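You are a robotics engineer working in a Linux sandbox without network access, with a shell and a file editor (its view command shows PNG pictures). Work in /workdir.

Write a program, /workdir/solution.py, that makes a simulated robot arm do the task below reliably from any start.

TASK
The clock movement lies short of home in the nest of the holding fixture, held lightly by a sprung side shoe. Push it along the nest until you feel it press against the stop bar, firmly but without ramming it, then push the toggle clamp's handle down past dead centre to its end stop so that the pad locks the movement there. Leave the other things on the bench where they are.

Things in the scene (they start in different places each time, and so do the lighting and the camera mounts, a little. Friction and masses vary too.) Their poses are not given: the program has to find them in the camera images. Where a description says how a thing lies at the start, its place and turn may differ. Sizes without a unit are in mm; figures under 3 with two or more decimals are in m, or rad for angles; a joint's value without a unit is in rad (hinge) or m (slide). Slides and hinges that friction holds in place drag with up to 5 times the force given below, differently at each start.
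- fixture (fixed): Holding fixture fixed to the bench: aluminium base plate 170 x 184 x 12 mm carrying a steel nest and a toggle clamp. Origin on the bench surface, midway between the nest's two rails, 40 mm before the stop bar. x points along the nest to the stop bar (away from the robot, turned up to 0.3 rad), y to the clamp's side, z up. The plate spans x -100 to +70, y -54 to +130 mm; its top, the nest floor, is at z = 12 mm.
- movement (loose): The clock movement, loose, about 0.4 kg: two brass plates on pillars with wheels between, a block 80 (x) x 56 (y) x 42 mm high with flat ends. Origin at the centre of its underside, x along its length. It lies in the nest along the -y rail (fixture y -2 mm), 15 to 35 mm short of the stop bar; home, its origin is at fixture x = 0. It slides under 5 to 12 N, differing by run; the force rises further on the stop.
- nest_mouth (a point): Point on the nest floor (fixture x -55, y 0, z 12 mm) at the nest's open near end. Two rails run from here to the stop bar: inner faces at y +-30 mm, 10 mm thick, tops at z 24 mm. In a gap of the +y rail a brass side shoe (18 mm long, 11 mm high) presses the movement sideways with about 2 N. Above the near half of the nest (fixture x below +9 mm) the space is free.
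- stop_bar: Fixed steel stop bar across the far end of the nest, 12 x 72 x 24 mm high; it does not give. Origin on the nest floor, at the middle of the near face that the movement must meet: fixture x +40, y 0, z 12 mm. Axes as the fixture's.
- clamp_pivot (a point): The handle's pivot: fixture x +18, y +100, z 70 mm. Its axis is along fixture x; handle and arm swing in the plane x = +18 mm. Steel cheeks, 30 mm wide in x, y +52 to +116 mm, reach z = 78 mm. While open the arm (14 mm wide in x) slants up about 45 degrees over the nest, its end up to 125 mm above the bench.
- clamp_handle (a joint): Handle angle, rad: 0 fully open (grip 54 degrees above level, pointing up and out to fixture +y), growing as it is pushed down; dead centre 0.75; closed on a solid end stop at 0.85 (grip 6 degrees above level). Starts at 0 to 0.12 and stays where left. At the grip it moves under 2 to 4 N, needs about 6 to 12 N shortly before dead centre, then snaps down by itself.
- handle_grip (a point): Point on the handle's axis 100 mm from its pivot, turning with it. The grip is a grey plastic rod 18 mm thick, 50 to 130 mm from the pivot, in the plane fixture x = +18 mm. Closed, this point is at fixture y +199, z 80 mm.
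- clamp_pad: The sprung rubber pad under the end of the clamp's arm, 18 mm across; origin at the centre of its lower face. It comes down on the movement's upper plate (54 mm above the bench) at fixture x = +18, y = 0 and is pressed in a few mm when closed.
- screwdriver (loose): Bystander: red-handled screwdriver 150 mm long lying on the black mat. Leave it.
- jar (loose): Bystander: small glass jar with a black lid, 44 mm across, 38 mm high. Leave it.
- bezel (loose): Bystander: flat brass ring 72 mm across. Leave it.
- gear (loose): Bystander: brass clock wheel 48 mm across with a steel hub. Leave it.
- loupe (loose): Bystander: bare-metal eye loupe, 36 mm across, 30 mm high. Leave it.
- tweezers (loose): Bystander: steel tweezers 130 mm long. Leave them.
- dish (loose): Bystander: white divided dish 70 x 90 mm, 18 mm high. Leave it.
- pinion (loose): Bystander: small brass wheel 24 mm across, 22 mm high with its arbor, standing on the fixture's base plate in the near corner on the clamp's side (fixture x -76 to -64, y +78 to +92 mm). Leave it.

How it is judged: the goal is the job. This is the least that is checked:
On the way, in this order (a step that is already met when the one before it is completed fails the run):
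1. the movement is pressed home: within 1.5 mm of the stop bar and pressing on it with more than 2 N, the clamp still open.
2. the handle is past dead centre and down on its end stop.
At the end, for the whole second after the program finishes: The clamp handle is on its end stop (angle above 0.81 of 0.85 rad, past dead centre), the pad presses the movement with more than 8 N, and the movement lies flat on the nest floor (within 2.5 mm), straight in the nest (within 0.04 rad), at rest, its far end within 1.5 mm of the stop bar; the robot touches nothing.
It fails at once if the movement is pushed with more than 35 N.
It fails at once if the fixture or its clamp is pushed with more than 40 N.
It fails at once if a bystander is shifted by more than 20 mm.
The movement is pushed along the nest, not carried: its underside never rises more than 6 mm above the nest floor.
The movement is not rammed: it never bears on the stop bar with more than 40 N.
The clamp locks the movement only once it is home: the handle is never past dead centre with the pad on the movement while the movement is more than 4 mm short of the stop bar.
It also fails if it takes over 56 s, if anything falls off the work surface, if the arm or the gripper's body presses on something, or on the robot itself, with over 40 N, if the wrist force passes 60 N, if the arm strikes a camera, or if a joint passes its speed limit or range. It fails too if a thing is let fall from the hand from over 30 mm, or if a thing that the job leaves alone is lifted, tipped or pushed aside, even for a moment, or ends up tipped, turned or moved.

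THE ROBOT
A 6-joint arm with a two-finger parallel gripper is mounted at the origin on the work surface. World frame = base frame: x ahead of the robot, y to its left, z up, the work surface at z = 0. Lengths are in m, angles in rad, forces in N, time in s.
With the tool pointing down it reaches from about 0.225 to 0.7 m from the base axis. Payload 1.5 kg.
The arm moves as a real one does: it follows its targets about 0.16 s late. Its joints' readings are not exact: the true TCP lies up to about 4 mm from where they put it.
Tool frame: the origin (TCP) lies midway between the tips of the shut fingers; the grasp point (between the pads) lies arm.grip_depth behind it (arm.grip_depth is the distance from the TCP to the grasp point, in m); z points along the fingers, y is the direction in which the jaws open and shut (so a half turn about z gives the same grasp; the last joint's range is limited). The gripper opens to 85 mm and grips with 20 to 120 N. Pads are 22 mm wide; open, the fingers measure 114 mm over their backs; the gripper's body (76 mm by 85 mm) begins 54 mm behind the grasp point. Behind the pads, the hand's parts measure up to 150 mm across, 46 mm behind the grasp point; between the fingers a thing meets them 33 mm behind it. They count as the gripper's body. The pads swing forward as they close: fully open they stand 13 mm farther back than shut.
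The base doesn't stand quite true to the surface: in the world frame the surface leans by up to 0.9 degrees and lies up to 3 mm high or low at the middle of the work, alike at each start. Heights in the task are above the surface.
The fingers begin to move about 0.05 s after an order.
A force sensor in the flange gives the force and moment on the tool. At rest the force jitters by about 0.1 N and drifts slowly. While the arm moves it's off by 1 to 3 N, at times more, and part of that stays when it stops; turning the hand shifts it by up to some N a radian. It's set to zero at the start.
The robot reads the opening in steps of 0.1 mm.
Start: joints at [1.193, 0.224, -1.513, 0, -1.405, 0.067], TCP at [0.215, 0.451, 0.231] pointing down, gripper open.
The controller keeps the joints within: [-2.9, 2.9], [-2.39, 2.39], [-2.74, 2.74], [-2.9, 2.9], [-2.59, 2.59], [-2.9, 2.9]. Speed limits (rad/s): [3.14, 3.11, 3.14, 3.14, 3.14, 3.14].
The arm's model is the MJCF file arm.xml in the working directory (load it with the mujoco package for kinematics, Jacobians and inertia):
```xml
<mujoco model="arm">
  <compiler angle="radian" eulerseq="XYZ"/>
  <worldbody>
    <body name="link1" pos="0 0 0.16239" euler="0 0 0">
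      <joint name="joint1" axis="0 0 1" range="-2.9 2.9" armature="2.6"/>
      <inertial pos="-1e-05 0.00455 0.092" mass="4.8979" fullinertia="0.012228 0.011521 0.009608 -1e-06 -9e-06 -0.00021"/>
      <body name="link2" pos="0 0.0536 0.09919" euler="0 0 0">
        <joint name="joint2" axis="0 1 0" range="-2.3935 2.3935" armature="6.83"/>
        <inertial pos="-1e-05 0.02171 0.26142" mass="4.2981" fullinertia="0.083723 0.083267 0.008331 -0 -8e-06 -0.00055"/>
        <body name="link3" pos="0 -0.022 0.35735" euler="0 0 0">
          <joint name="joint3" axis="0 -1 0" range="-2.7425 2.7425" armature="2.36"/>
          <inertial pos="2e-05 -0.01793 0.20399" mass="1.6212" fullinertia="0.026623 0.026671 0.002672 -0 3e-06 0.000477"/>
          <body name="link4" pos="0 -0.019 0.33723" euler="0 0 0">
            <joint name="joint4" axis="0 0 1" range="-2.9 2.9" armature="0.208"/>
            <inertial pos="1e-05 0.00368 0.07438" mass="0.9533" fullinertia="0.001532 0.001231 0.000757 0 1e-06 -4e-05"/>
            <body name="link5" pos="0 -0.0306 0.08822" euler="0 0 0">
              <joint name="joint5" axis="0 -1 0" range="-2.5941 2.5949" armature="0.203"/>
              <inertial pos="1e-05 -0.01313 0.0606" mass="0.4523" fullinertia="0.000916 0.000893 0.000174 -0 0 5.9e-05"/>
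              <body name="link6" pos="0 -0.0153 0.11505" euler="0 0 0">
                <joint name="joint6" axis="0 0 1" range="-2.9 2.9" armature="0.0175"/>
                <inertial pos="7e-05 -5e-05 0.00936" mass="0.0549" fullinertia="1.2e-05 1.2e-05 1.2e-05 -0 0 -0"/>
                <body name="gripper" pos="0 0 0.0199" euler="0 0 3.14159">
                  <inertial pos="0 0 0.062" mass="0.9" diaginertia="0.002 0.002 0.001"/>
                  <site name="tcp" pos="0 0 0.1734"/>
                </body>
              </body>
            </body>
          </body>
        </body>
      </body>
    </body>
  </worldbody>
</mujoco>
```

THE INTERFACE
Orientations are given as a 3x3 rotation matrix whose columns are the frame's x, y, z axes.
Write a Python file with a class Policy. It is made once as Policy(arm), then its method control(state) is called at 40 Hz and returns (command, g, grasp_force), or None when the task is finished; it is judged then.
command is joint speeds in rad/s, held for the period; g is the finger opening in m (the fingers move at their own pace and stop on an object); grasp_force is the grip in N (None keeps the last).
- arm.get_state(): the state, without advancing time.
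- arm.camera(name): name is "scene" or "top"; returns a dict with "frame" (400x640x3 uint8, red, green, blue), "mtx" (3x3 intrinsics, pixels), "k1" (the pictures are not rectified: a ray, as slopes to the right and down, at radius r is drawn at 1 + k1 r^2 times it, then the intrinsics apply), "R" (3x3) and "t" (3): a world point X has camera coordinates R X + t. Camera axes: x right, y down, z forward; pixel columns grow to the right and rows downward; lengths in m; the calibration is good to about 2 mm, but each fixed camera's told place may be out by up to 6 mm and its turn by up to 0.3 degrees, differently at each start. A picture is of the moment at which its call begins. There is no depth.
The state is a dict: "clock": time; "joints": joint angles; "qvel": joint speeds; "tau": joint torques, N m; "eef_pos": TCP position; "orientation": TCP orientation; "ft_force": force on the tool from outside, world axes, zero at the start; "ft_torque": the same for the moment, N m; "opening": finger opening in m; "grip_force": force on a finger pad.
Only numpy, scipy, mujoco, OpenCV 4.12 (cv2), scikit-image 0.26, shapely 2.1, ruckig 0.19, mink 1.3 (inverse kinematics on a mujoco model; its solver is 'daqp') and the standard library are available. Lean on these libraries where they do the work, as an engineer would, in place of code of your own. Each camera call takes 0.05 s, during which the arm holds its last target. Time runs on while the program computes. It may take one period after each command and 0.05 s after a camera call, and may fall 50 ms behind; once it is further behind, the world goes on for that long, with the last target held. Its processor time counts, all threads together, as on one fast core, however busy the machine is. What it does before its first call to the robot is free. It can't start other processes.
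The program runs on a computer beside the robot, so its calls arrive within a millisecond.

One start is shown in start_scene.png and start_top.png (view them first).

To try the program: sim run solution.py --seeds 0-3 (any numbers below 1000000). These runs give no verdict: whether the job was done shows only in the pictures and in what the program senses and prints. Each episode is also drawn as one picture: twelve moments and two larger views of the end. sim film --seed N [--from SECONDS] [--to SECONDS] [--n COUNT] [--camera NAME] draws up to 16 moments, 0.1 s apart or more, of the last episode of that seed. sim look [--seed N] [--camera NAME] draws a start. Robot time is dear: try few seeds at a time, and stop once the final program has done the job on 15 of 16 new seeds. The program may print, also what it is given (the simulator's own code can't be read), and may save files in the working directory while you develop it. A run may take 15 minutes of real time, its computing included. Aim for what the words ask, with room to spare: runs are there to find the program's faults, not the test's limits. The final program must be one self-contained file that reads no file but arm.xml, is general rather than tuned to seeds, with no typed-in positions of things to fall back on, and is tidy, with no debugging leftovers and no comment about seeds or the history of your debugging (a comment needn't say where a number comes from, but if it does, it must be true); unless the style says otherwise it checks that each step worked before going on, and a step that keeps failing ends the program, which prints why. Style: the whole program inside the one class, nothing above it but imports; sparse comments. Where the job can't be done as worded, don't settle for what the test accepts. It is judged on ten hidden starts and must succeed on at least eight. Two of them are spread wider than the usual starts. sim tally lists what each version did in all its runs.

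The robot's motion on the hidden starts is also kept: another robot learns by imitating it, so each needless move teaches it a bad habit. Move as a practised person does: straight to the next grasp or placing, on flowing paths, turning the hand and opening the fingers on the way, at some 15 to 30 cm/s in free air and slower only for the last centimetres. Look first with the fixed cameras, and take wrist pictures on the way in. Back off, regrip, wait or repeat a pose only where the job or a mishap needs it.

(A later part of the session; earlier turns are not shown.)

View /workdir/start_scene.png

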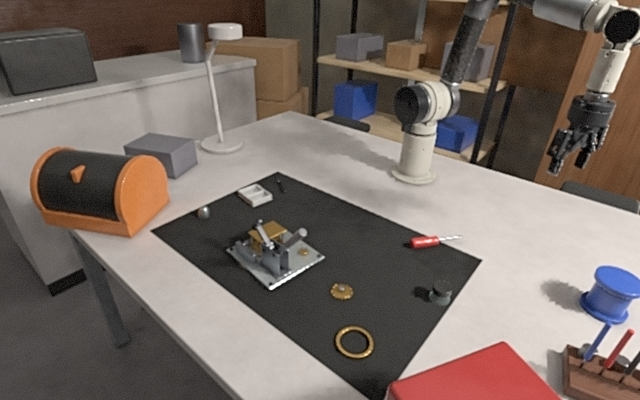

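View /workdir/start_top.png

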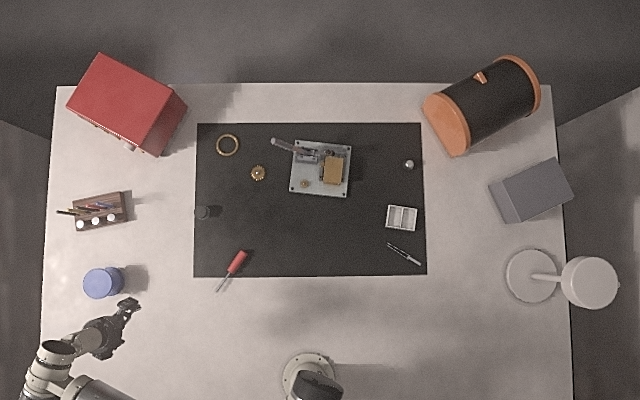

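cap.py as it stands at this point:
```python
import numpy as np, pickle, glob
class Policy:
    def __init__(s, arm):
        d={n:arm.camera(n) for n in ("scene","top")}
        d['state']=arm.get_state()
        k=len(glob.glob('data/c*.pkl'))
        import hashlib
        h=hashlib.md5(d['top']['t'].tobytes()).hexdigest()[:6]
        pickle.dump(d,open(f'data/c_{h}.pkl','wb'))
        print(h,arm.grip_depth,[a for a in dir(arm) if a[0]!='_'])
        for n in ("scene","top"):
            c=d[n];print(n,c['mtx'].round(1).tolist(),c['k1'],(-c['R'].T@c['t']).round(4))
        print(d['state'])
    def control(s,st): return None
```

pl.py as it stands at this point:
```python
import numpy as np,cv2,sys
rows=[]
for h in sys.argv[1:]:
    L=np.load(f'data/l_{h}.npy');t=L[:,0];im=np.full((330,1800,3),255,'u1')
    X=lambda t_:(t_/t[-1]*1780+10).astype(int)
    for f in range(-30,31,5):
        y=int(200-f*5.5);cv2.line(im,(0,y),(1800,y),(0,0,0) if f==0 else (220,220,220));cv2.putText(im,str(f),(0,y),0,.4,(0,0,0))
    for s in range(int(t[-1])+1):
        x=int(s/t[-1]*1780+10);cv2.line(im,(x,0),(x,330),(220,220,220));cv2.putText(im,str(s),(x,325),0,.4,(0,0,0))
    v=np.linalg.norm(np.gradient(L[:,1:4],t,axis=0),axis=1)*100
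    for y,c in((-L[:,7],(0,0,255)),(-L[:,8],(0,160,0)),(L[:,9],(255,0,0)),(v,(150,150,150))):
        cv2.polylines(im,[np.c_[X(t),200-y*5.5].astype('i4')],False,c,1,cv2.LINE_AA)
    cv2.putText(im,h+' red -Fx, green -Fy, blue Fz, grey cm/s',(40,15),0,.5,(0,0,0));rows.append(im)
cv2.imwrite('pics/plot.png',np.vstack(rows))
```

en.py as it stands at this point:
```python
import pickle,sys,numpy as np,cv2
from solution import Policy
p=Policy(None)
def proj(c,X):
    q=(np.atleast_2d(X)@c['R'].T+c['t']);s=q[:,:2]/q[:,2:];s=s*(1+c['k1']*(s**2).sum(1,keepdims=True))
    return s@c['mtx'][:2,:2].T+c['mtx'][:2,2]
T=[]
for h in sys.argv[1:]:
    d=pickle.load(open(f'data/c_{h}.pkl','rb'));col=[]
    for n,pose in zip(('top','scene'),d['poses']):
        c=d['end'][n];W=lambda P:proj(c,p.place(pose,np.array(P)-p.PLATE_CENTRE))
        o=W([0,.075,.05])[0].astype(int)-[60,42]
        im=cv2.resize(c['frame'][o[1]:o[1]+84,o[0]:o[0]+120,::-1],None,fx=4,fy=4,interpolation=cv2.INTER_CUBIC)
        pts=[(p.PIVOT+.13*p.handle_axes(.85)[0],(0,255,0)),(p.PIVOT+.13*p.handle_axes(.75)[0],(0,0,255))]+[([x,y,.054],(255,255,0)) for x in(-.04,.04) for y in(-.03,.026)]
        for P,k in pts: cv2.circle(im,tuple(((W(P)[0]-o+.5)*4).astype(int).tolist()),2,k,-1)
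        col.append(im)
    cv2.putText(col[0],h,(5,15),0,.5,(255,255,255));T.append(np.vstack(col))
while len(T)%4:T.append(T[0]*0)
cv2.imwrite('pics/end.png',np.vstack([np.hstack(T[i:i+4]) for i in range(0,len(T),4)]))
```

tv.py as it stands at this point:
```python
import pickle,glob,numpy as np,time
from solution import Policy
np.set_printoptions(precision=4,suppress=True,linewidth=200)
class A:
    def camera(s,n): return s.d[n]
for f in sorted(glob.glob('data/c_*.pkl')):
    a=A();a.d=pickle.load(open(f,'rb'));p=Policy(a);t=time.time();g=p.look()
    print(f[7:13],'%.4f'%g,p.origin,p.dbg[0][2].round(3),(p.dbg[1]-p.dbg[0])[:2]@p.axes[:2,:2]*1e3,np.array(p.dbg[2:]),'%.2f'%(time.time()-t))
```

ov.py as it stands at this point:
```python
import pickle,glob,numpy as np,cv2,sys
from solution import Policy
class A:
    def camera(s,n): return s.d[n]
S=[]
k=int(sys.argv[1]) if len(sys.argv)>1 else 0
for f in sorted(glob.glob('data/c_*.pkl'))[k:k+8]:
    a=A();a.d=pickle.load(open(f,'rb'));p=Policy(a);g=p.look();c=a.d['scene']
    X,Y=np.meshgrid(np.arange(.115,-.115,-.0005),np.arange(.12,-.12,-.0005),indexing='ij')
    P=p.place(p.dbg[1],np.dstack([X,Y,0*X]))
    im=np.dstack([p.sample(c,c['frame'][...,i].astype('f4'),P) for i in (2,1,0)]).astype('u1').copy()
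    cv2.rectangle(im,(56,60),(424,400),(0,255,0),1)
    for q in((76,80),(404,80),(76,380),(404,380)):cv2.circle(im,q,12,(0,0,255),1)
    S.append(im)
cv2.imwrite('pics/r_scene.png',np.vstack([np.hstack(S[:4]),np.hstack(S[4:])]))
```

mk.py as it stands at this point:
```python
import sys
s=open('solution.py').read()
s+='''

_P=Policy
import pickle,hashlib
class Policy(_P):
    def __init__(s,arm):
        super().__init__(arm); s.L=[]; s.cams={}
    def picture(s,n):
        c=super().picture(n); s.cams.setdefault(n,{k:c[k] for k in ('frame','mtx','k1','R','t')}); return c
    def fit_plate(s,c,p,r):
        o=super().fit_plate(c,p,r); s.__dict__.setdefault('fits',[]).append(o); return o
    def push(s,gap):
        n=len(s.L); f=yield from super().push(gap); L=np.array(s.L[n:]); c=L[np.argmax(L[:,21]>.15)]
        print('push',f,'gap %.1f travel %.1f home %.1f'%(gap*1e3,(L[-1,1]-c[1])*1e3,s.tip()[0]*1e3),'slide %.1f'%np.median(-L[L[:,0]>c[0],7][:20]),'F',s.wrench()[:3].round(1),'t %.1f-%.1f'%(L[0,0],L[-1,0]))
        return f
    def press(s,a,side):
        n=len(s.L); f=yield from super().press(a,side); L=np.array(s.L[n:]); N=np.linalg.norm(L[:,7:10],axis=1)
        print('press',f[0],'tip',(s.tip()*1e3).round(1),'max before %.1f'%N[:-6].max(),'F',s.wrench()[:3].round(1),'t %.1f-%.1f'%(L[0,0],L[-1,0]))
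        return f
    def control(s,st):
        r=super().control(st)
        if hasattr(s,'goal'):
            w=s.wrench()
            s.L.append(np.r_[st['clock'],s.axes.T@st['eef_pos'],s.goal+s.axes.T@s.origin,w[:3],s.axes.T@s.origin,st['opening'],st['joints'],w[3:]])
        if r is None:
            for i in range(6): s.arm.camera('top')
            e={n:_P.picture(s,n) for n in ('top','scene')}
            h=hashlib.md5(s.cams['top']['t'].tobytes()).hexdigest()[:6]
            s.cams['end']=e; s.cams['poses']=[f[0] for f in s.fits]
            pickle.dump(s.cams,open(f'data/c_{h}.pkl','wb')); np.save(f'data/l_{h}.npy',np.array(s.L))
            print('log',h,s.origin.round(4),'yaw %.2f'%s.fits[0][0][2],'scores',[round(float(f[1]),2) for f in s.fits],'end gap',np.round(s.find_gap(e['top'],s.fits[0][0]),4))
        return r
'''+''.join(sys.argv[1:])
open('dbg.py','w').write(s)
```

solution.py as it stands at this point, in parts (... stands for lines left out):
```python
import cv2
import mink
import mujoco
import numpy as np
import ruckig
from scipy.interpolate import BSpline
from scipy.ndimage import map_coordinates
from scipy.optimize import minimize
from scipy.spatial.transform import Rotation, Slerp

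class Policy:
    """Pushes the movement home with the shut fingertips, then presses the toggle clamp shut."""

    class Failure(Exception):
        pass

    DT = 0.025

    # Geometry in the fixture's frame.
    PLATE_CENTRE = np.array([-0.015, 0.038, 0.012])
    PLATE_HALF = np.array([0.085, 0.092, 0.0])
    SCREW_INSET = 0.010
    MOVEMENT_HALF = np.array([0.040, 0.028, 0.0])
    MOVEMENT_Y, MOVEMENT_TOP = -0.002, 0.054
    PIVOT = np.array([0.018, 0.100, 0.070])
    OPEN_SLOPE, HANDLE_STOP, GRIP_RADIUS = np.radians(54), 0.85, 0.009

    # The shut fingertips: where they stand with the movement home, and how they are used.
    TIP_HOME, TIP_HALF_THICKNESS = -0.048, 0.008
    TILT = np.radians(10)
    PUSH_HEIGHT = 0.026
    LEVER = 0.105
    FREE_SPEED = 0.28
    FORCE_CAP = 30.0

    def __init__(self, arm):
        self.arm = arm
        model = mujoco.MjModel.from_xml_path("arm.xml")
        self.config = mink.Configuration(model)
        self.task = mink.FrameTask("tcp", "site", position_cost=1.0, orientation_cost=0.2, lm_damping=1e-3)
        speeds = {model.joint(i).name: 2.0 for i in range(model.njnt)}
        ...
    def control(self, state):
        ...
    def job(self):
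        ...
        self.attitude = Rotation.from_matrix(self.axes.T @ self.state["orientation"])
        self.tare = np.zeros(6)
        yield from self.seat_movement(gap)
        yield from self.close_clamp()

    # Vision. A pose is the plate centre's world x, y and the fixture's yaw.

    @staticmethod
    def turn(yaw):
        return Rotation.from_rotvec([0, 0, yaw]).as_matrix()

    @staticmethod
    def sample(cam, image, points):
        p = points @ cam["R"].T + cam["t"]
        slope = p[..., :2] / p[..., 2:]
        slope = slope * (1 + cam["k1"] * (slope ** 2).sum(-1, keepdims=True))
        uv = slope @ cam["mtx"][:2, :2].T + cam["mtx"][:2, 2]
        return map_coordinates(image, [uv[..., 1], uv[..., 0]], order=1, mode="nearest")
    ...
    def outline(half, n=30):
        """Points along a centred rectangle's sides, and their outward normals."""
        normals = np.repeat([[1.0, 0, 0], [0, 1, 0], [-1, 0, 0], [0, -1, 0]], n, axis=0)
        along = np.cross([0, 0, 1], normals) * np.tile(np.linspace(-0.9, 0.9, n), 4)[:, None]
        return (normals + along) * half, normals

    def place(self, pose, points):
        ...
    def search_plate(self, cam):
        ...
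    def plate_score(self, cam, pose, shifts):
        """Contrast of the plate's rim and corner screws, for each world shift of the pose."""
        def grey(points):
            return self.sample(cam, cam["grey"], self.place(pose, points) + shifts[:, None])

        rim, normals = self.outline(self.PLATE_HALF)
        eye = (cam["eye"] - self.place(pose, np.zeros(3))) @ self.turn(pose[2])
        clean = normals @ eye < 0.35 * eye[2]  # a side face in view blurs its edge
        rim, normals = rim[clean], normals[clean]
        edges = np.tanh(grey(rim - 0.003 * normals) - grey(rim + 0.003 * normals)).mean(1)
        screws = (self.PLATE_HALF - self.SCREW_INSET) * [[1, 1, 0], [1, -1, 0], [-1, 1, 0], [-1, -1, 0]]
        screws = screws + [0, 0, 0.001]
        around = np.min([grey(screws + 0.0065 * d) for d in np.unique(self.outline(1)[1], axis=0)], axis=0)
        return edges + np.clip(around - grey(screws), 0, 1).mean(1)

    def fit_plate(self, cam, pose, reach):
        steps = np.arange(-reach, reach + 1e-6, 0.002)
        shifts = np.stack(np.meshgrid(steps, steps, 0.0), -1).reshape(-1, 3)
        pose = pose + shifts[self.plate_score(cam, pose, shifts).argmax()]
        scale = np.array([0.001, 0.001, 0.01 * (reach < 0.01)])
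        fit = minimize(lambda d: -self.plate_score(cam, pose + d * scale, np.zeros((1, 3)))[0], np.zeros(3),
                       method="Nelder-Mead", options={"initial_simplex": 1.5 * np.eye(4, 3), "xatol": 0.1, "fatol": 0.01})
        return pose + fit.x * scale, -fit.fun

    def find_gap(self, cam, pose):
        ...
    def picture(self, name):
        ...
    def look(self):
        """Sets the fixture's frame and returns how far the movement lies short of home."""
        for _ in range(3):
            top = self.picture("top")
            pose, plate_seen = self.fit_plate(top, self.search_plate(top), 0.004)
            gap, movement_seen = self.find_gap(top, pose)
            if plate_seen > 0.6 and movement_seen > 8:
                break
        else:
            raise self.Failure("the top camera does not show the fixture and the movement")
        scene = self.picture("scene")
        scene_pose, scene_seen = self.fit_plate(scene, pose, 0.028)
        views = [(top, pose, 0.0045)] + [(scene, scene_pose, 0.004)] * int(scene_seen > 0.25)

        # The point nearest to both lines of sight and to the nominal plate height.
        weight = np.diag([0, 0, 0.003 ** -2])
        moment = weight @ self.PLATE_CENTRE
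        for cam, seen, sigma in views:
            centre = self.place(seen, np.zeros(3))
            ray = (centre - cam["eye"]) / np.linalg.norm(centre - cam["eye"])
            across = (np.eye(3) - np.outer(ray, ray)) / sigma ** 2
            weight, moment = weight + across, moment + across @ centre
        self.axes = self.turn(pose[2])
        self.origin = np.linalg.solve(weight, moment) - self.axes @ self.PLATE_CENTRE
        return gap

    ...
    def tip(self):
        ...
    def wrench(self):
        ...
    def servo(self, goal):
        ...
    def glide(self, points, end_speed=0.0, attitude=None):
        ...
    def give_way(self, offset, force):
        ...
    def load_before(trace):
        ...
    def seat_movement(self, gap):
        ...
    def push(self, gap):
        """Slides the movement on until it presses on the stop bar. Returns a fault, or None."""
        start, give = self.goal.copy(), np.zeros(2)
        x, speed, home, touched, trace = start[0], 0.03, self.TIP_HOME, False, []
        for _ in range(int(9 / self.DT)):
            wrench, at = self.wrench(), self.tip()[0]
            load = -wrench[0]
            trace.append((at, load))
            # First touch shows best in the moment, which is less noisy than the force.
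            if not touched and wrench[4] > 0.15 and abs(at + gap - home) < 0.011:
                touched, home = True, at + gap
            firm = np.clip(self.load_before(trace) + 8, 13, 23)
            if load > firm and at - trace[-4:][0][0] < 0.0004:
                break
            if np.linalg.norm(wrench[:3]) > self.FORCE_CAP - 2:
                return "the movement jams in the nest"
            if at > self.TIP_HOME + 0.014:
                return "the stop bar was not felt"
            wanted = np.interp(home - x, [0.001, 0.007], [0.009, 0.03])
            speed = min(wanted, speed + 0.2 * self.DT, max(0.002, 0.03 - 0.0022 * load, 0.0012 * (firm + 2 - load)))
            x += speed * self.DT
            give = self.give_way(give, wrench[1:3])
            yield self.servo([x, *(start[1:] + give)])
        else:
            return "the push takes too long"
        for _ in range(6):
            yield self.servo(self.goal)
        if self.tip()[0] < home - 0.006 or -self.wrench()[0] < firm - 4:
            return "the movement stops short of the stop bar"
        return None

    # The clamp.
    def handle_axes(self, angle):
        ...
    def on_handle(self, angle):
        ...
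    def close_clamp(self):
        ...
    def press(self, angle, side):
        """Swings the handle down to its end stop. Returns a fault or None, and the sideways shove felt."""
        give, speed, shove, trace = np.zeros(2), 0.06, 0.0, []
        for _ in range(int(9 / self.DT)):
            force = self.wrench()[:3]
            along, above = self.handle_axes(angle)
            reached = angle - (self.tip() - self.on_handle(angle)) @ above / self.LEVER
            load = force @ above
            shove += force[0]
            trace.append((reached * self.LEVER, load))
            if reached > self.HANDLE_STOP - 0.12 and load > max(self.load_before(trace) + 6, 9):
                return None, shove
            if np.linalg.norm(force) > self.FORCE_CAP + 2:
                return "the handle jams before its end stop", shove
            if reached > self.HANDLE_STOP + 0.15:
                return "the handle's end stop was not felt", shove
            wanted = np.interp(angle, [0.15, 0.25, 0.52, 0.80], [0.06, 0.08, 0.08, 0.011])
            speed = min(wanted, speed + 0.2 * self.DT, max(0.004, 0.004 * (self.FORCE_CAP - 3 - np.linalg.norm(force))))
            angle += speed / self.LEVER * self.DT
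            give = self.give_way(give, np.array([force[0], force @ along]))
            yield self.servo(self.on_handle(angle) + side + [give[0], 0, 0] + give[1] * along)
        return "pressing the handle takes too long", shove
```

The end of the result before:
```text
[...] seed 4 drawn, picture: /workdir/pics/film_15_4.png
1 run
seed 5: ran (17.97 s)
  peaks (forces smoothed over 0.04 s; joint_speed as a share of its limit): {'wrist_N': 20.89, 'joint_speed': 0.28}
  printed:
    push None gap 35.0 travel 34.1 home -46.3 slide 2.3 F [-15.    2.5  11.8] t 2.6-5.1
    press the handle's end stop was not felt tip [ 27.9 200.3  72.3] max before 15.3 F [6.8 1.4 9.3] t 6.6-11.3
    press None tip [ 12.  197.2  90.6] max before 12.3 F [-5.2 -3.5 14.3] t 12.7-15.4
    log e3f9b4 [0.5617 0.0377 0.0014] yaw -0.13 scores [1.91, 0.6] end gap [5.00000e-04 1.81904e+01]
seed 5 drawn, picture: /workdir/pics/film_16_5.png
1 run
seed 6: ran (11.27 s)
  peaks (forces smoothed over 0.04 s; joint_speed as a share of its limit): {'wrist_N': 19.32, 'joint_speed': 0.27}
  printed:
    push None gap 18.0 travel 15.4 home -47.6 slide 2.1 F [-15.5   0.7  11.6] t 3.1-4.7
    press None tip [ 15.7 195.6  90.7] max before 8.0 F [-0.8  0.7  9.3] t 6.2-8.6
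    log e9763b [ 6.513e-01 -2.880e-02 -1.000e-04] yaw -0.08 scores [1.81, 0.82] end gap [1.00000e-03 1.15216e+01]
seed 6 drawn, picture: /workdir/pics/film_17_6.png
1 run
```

```bash
cd /workdir; sed 's/\.024,-\.005/.032,-.008/; s/\.024,\.005/.032,.008/g' inj1.py > inj4.py; sim run inj4.py --seeds 4
python3 - <<'E'
import pickle,numpy as np,cv2
from solution import Policy
p=Policy(None)
def proj(c,X):
    q=(np.atleast_2d(X)@c['R'].T+c['t']);s=q[:,:2]/q[:,2:];s=s*(1+c['k1']*(s**2).sum(1,keepdims=True))
    return s@c['mtx'][:2,:2].T+c['mtx'][:2,2]
d=pickle.load(open('data/c_e9763b.pkl','rb'));T=[]
for c in (d['held'],d['end']['scene']):
    W=lambda P:proj(c,p.place(d['poses'][1],np.array(P)-p.PLATE_CENTRE))
    o=W([0,.12,.07])[0].astype(int)-[45,40]
    im=cv2.resize(c['frame'][o[1]:o[1]+85,o[0]:o[0]+90,::-1],None,fx=10,fy=10,interpolation=cv2.INTER_CUBIC)
    for a,k in((.85,(0,255,0)),(.75,(0,0,255))):
        for r in(0,.05,.09,.13): cv2.circle(im,tuple(((W(p.PIVOT+r*p.handle_axes(a)[0])[0]-o+.5)*10).astype(int).tolist()),3,k,-1)
    T.append(im)
cv2.imwrite('pics/held.png',np.hstack(T))
E
```

View /workdir/pics/held.png

```text
seed 4: ran (15.0 s, 0.05 s of it while the program computed)
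  peaks (forces smoothed over 0.04 s; joint_speed as a share of its limit): {'wrist_N': 29.49, 'joint_speed': 0.23}
  printed:
    push the movement stops short of the stop bar gap 23.5 travel 10.4 home -54.5 slide 2.4 F [-21.   -0.8  21.2] t 3.4-4.8
    push None gap 6.5 travel 14.1 home -41.3 slide 1.7 F [-14.8   0.3   9.5] t 5.5-7.6
    press None tip [ 16.7 199.4  87.5] max before 13.4 F [-6.6  1.3 14.9] t 9.2-12.5
    log 919705 [ 0.5648 -0.1682  0.0022] yaw -0.26 scores [1.94, 0.37] end gap [5.00000e-04 1.65195e+01]
seed 4 drawn, picture: /workdir/pics/film_18_4.png
1 run
```

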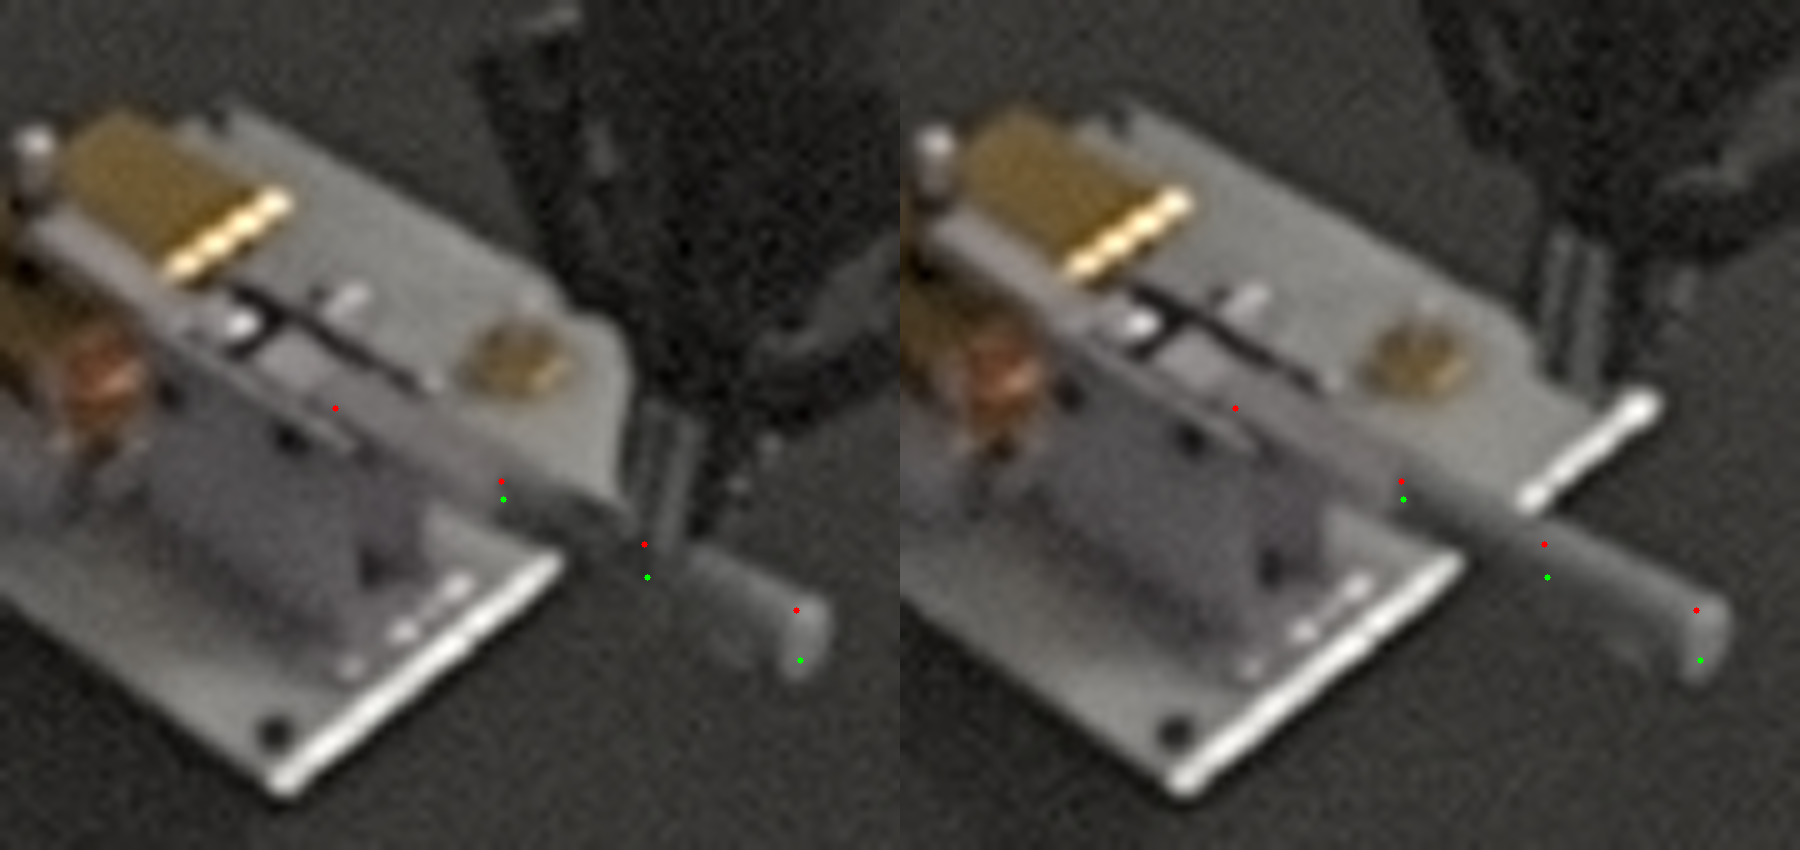

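```bash
cd /workdir; python3 - <<'E'
s=open('solution.py').read()
def rep(a,b):
    global s
    assert s.count(a)==1,a
    s=s.replace(a,b)
rep("def fit_plate(self, cam, pose, reach):","def fit_plate(self, cam, pose, reach, free_yaw):")
rep("0.01 * (reach < 0.01)])","0.01 if free_yaw else 0.0])")
rep('''np.zeros(3),
                       method="Nelder-Mead", options={"initial_simplex": 1.5 * np.eye(4, 3), "xatol": 0.1, "fatol": 0.01})''','''np.zeros(3),
                       method="Nelder-Mead",
                       options={"initial_simplex": 1.5 * np.eye(4, 3), "xatol": 0.1, "fatol": 0.01})''')
rep("self.search_plate(top), 0.004)","self.search_plate(top), 0.004, free_yaw=True)")
rep("(scene, pose, 0.028)","(scene, pose, 0.028, free_yaw=False)")
rep('''        views = [(top, pose, 0.0045)] + [(scene, scene_pose, 0.004)] * int(scene_seen > 0.25)
''','''        views = [(top, pose, 0.0045)]
        if scene_seen > 0.25:
            views.append((scene, scene_pose, 0.004))
''')
rep('''        around = np.min([grey(screws + 0.0065 * d) for d in np.unique(self.outline(1)[1], axis=0)], axis=0)
''','''        around = np.min([grey(screws + 0.0065 * d) for d in self.SIDES], axis=0)
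''')
rep('''    @staticmethod
    def outline(half, n=30):''','''    def outline(self, half, n=30):''')
rep("np.repeat([[1.0, 0, 0], [0, 1, 0], [-1, 0, 0], [0, -1, 0]], n, axis=0)","np.repeat(self.SIDES, n, axis=0)")
rep("    DT = 0.025\n","    DT = 0.025\n    SIDES = np.array([[1.0, 0, 0], [0, 1, 0], [-1, 0, 0], [0, -1, 0]])\n")
rep('''            firm = np.clip(self.load_before(trace) + 8, 13, 23)
''','''            firm = np.clip(self.load_before(trace) + 8, 13, 22) if at > home - 0.006 else 22
''')
rep("max(0.002, 0.03 - 0.0022 * load, 0.0012 * (firm + 2 - load))","max(0.003, 0.002 * (firm + 2 - load))")
rep("self.FORCE_CAP - 2:","self.PUSH_CAP:")
rep("self.FORCE_CAP + 2:","self.PRESS_CAP:")
rep('''            speed = min(wanted, speed + 0.2 * self.DT, max(0.004, 0.004 * (self.FORCE_CAP - 3 - np.linalg.norm(force))))
''','''            safe = max(0.004, 0.004 * (self.PRESS_CAP - 5 - np.linalg.norm(force)))
            speed = min(wanted, speed + 0.2 * self.DT, safe)
''')
rep("    FORCE_CAP = 30.0\n","    PUSH_CAP, PRESS_CAP = 26.0, 32.0\n")
rep('''            return "the movement stops short of the stop bar"
''','''            return "the movement stops short of the stop bar"
        print(f"Movement home: pressed with {-self.wrench()[0]:.0f} N, "
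              f"{1000 * (self.tip()[0] - home):+.1f} mm from where the stop bar was expected.")
''')
rep(''', 9):
                return None, shove''',''', 9):
                print(f"Handle on its end stop: pressed with {load:.0f} N at about {reached:.2f} rad.")
                return None, shove''')
open('solution.py','w').write(s)
E
mkdir -p old; mv data/c_* old/; sed -i '/print(d\[/d; /for n in ("scene","top"):$/d; /c=d\[n\];print/d' cap.py; sim run cap.py --seeds 20-35 | tail -1
cat > tv.py <<'E'
import pickle,glob,numpy as np,time,cv2
from solution import Policy as P
np.set_printoptions(precision=4,suppress=True,linewidth=200)
class A:
    def camera(s,n): return s.d[n]
class Policy(P):
    def fit_plate(s,*a,**k):
        o=super().fit_plate(*a,**k); s.__dict__.setdefault('fits',[]).append(o); return o
S=[]
for f in sorted(glob.glob('data/c_*.pkl')):
    a=A();a.d=pickle.load(open(f,'rb'));p=Policy(a);t=time.time();g=p.look()
    print(f[7:13],'%.4f'%g,p.origin,p.fits[0][0][2].round(3),((p.fits[1][0]-p.fits[0][0])[:2]*1e3).round(1),np.array([x[1] for x in p.fits]),p.find_gap(p.picture('top'),p.fits[0][0])[1])
    X,Y=np.meshgrid(np.arange(.115,-.115,-.001),np.arange(.12,-.12,-.001),indexing='ij');r=[]
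    for n,(pose,_),z in zip(('top','scene'),p.fits,(0,0)):
        c=a.d[n];Q=p.place(pose,np.dstack([X,Y,0*X]))
        im=np.dstack([p.sample(c,c['frame'][...,i].astype('f4'),Q) for i in (2,1,0)]).astype('u1').copy()
        for q in((38,40),(202,40),(38,190),(202,190)):cv2.circle(im,q,7,(0,0,255),1)
        r.append(im)
    S.append(np.hstack(r))
cv2.imwrite('pics/r_scene.png',np.vstack([np.hstack(S[i:i+4]) for i in range(0,16,4)]))
E
python3 tv.py
```

View /workdir/pics/r_scene.png

```text
16 run
019d65 0.0235 [ 0.5368 -0.1476  0.0022] -0.024 [-13.2  -6.2] [1.8976 0.3689] 19.89759
11602f 0.0345 [ 0.6345 -0.0801 -0.0002] -0.137 [ 5.1 -4.8] [1.9371 0.6547] 17.968437
144396 0.0355 [ 0.604  -0.0812 -0.0003] -0.276 [2.  0.3] [1.9162 0.7073] 19.4107
355871 0.0175 [ 0.6644 -0.0192 -0.001 ] -0.109 [1.5 9. ] [1.819  0.7097] 18.49768
38dc07 0.0215 [ 0.5761 -0.1293  0.0022] -0.118 [ -8.3 -13.7] [1.9435 0.5541] 18.195757
3cb953 0.0230 [0.5728 0.0166 0.0006] -0.239 [-6.5  3.2] [1.9151 0.5572] 19.41593
412869 0.0265 [ 0.63   -0.1039  0.0001] 0.007 [ 4.2 -7.3] [1.8824 0.5978] 16.105347
5a6e3d 0.0220 [ 0.5035 -0.1842 -0.0013] 0.06 [5.7 6.7] [1.9145 0.2806] 17.296154
6d8c9a 0.0350 [ 0.5862 -0.0868  0.0012] 0.274 [-3.3 -9.4] [1.8445 0.5938] 15.46267
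7ed397 0.0260 [ 0.4976 -0.0088  0.0008] 0.094 [-4.7 -2.1] [1.8309 0.4657] 17.357939
7f129a 0.0250 [ 0.6399 -0.0473  0.0025] -0.248 [-12.6  -9.2] [1.5714 0.5506] 16.756369
922382 0.0265 [ 0.4915 -0.105   0.0003] 0.086 [-5.1  4.6] [1.911  0.3368] 23.528223
9ab52b 0.0245 [ 0.6044 -0.027   0.001 ] -0.151 [-5.1 -3.6] [1.8997 0.4732] 20.189514
aa4c67 0.0355 [ 0.518  -0.1043 -0.0003] -0.078 [ 2.8 -1. ] [1.8252 0.3607] 19.889925
c0f260 0.0200 [ 0.6345 -0.1884 -0.0019] 0.11 [10.5  6.4] [1.8426 0.2976] 15.241145
e7c4ef 0.0270 [ 0.461  -0.1196 -0.0001] 0.021 [-0.4  1.9] [1.88   0.4183] 20.177954
```

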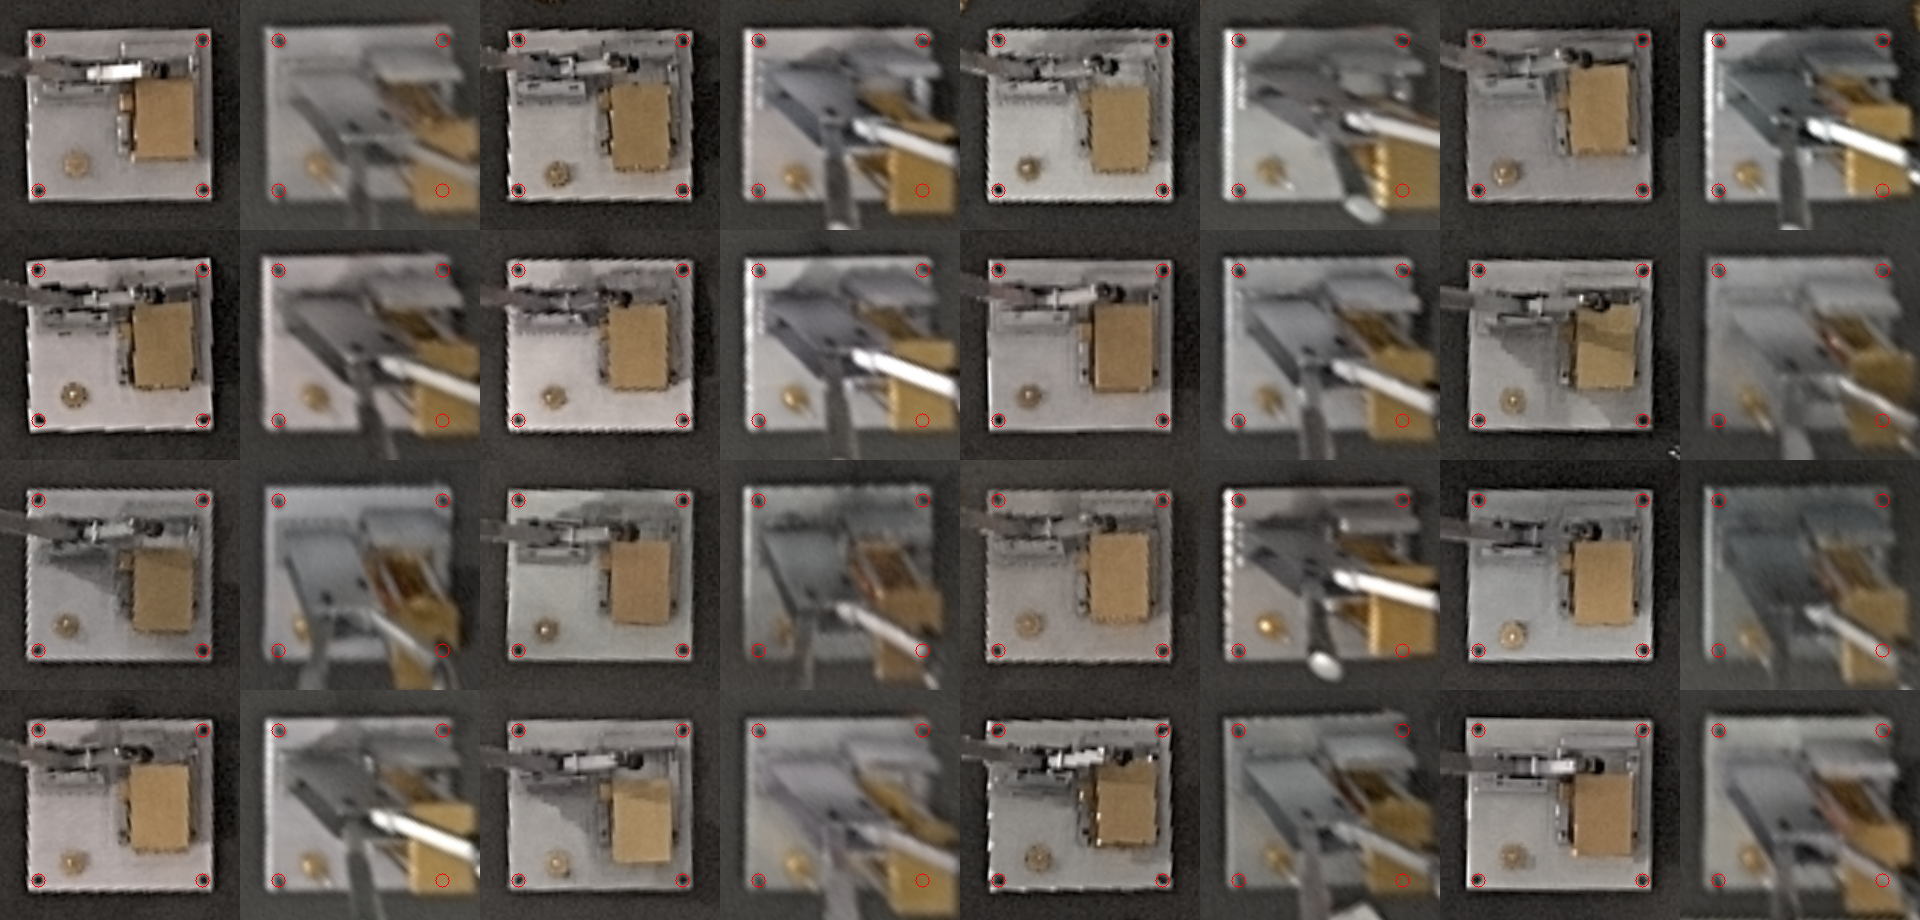

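```bash
cd /workdir; sed -i 's/movement_seen > 8/movement_seen > 5/; s/scene_seen > 0.25/scene_seen > 0.2/' solution.py
cat > kin.py <<'E'
import numpy as np,itertools,mink
from solution import Policy as P
class Policy(P):
    def look(s): s.axes=s.turn(s.p[2]); s.origin=np.array([*s.p[:2],0]); return .035
    def push(s,g):
        while s.goal[0]<s.TIP_HOME: yield s.servo(s.goal+[.001,0,0])
    def press(s,a,side):
        for a in np.arange(a,.9,.015): yield s.servo(s.on_handle(a))
        return None,0
for p in itertools.product((.42,.62,.69),(-.24,0,.13),(-.4,.4)):
    s=Policy(None);s.p=p;q=np.array([1.193,.224,-1.513,0,-1.405,.067]);c=mink.Configuration(s.config.model);e=v=0;qm=0
    while 1:
        c.update(q);T=c.get_transform_frame_to_world('tcp','site')
        st=dict(joints=q,eef_pos=T.translation(),orientation=T.rotation().as_matrix(),ft_force=np.zeros(3),ft_torque=np.zeros(3))
        if hasattr(s,'goal'): s.state=st; e=max(e,np.linalg.norm(s.tip()-s.goal))
        r=s.control(st)
        if r is None:break
        q=q+r[0]*.025;v=max(v,abs(r[0]).max())
    print(p,'err %.1f mm vmax %.2f'%(e*1e3,v),'r_handle %.2f'%np.linalg.norm(st['eef_pos'][:2]),q.round(2))
E
python3 kin.py
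```

```text
(0.42, -0.24, -0.4) err 0.1 mm vmax 0.97 r_handle 0.52 [-0.02  0.22 -1.79 -0.08 -0.97  0.41]
(0.42, -0.24, 0.4) err 0.1 mm vmax 1.23 r_handle 0.36 [-0.13 -0.2  -2.19  0.1  -1.   -0.58]
(0.42, 0, -0.4) err 0.1 mm vmax 1.09 r_handle 0.54 [ 0.46  0.32 -1.68 -0.15 -1.04  0.93]
(0.42, 0, 0.4) err 0.1 mm vmax 1.08 r_handle 0.40 [ 0.59 -0.09 -2.12 -0.04 -0.95  0.21]
(0.42, 0.13, -0.4) err 0.1 mm vmax 1.65 r_handle 0.60 [ 0.67  0.48 -1.46 -0.17 -1.12  1.14]
(0.42, 0.13, 0.4) err 0.1 mm vmax 0.81 r_handle 0.48 [ 0.84  0.12 -1.9  -0.09 -0.96  0.49]
(0.62, -0.24, -0.4) err 0.1 mm vmax 0.91 r_handle 0.71 [-0.02  0.76 -1.02 -0.07 -1.19  0.4 ]
(0.62, -0.24, 0.4) err 0.1 mm vmax 0.82 r_handle 0.56 [-0.08  0.35 -1.61  0.09 -1.03 -0.52]
(0.62, 0, -0.4) err 0.1 mm vmax 1.09 r_handle 0.73 [ 0.33  0.85 -0.88 -0.12 -1.28  0.76]
(0.62, 0, 0.4) err 0.1 mm vmax 0.69 r_handle 0.59 [ 0.38  0.4  -1.55  0.   -1.02 -0.02]
(0.62, 0.13, -0.4) err 0.1 mm vmax 1.26 r_handle 0.77 [ 0.5   1.06 -0.53 -0.14 -1.44  0.91]
(0.62, 0.13, 0.4) err 0.1 mm vmax 0.65 r_handle 0.64 [ 0.58  0.54 -1.35 -0.04 -1.07  0.2 ]
(0.69, -0.24, -0.4) err 0.1 mm vmax 1.21 r_handle 0.78 [-0.02  1.04 -0.57 -0.07 -1.38  0.39]
(0.69, -0.24, 0.4) err 0.1 mm vmax 0.75 r_handle 0.63 [-0.07  0.53 -1.36  0.09 -1.1  -0.5 ]
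(0.69, 0, -0.4) err 0.1 mm vmax 1.40 r_handle 0.80 [ 0.3   1.21 -0.27 -0.11 -1.53  0.7 ]
(0.69, 0, 0.4) err 0.1 mm vmax 0.64 r_handle 0.66 [ 0.34  0.58 -1.29  0.01 -1.09 -0.07]
(0.69, 0.13, -0.4) err 10.9 mm vmax 2.00 r_handle 0.83 [ 0.46  1.38  0.03 -0.14 -1.59  0.84]
(0.69, 0.13, 0.4) err 0.1 mm vmax 0.73 r_handle 0.70 [ 0.52  0.72 -1.08 -0.02 -1.16  0.13]
```

```bash
cd /workdir; sim run solution.py --seeds 100-107 | sed 's/peaks (.*): /peaks /'
```

```text
seed 100: ran (11.62 s)
  peaks {'wrist_N': 21.96, 'joint_speed': 0.28}
  printed:
    Movement home: pressed with 17 N, -3.5 mm from where the stop bar was expected.
    Handle on its end stop: pressed with 15 N at about 0.84 rad.
seed 101: ran (11.92 s)
  peaks {'wrist_N': 22.47, 'joint_speed': 0.29}
  printed:
    Movement home: pressed with 15 N, -0.0 mm from where the stop bar was expected.
    Handle on its end stop: pressed with 16 N at about 0.85 rad.
seed 102: ran (11.05 s)
  peaks {'wrist_N': 19.72, 'joint_speed': 0.27}
  printed:
    Movement home: pressed with 15 N, -1.5 mm from where the stop bar was expected.
    Handle on its end stop: pressed with 10 N at about 0.85 rad.
seed 103: ran (11.85 s, 0.05 s of it while the program computed)
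  peaks {'wrist_N': 23.86, 'joint_speed': 0.32}
  printed:
    Movement home: pressed with 16 N, -0.6 mm from where the stop bar was expected.
    Handle on its end stop: pressed with 15 N at about 0.86 rad.
seed 104: ran (11.07 s)
  peaks {'wrist_N': 19.72, 'joint_speed': 0.26}
  printed:
    Movement home: pressed with 16 N, -0.3 mm from where the stop bar was expected.
    Handle on its end stop: pressed with 9 N at about 0.83 rad.
seed 105: ran (11.57 s)
  peaks {'wrist_N': 21.94, 'joint_speed': 0.25}
  printed:
    Movement home: pressed with 15 N, -0.4 mm from where the stop bar was expected.
    Handle on its end stop: pressed with 15 N at about 0.85 rad.
seed 106: ran (11.6 s)
  peaks {'wrist_N': 20.95, 'joint_speed': 0.22}
  printed:
    Movement home: pressed with 17 N, -3.5 mm from where the stop bar was expected.
    Handle on its end stop: pressed with 14 N at about 0.84 rad.
seed 107: ran (11.3 s)
  peaks {'wrist_N': 18.88, 'joint_speed': 0.24}
  printed:
    Movement home: pressed with 15 N, -1.3 mm from where the stop bar was expected.
    Handle on its end stop: pressed with 11 N at about 0.83 rad.
seed 100 drawn, picture: /workdir/pics/film_42_100.png
seed 101 drawn, picture: /workdir/pics/film_42_101.png
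seed 102 drawn, picture: /workdir/pics/film_42_102.png
seed 103 drawn, picture: /workdir/pics/film_42_103.png
seed 104 drawn, picture: /workdir/pics/film_42_104.png
seed 105 drawn, picture: /workdir/pics/film_42_105.png
seed 106 drawn, picture: /workdir/pics/film_42_106.png
seed 107 drawn, picture: /workdir/pics/film_42_107.png
8 run
```

```bash
cd /workdir; sed -i 's/def fit_plate(s,c,p,r):/def fit_plate(s,c,p,r,free_yaw):/; s/super().fit_plate(c,p,r)/super().fit_plate(c,p,r,free_yaw)/' mk.py; python3 mk.py; sim run dbg.py --seeds 100,106 | tee o.txt; H=$(grep -o 'log [0-9a-f]*' o.txt | cut -c5-); python3 pl.py $H; python3 en.py $H
```

View /workdir/pics/plot.png

View /workdir/pics/end.png

```text
seed 100: ran (12.02 s)
  peaks (forces smoothed over 0.04 s; joint_speed as a share of its limit): {'wrist_N': 21.96, 'joint_speed': 0.28}
  printed:
    Movement home: pressed with 17 N, -3.5 mm from where the stop bar was expected.
    push None gap 19.0 travel 15.5 home -44.4 slide 2.2 F [-17.2   1.3  13.8] t 3.2-4.8
    Handle on its end stop: pressed with 15 N at about 0.84 rad.
    press None tip [ 16.2 199.9  89.4] max before 15.6 F [-6.3 -0.6 14.6] t 6.3-9.5
    log 3ceb32 [ 6.262e-01 -1.057e-01  2.000e-04] yaw -0.28 scores [1.76, 0.74] end gap [1.50000e-03 1.58399e+01]
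seed 106: ran (12.0 s)
  peaks (forces smoothed over 0.04 s; joint_speed as a share of its limit): {'wrist_N': 20.95, 'joint_speed': 0.22}
  printed:
    Movement home: pressed with 17 N, -3.5 mm from where the stop bar was expected.
    push None gap 19.0 travel 15.5 home -44.5 slide 2.0 F [-16.6  -2.9  13.1] t 3.3-4.9
    Handle on its end stop: pressed with 14 N at about 0.84 rad.
    press None tip [ 18.2 201.3  89.4] max before 14.2 F [-2.7  1.9 14.5] t 6.5-9.5
    log 1dd289 [ 0.6484 -0.1122  0.0014] yaw -0.03 scores [1.94, 0.44] end gap [1.00000e-03 1.58857e+01]
seed 100 drawn, picture: /workdir/pics/film_44_100.png
seed 106 drawn, picture: /workdir/pics/film_44_106.png
2 run
```

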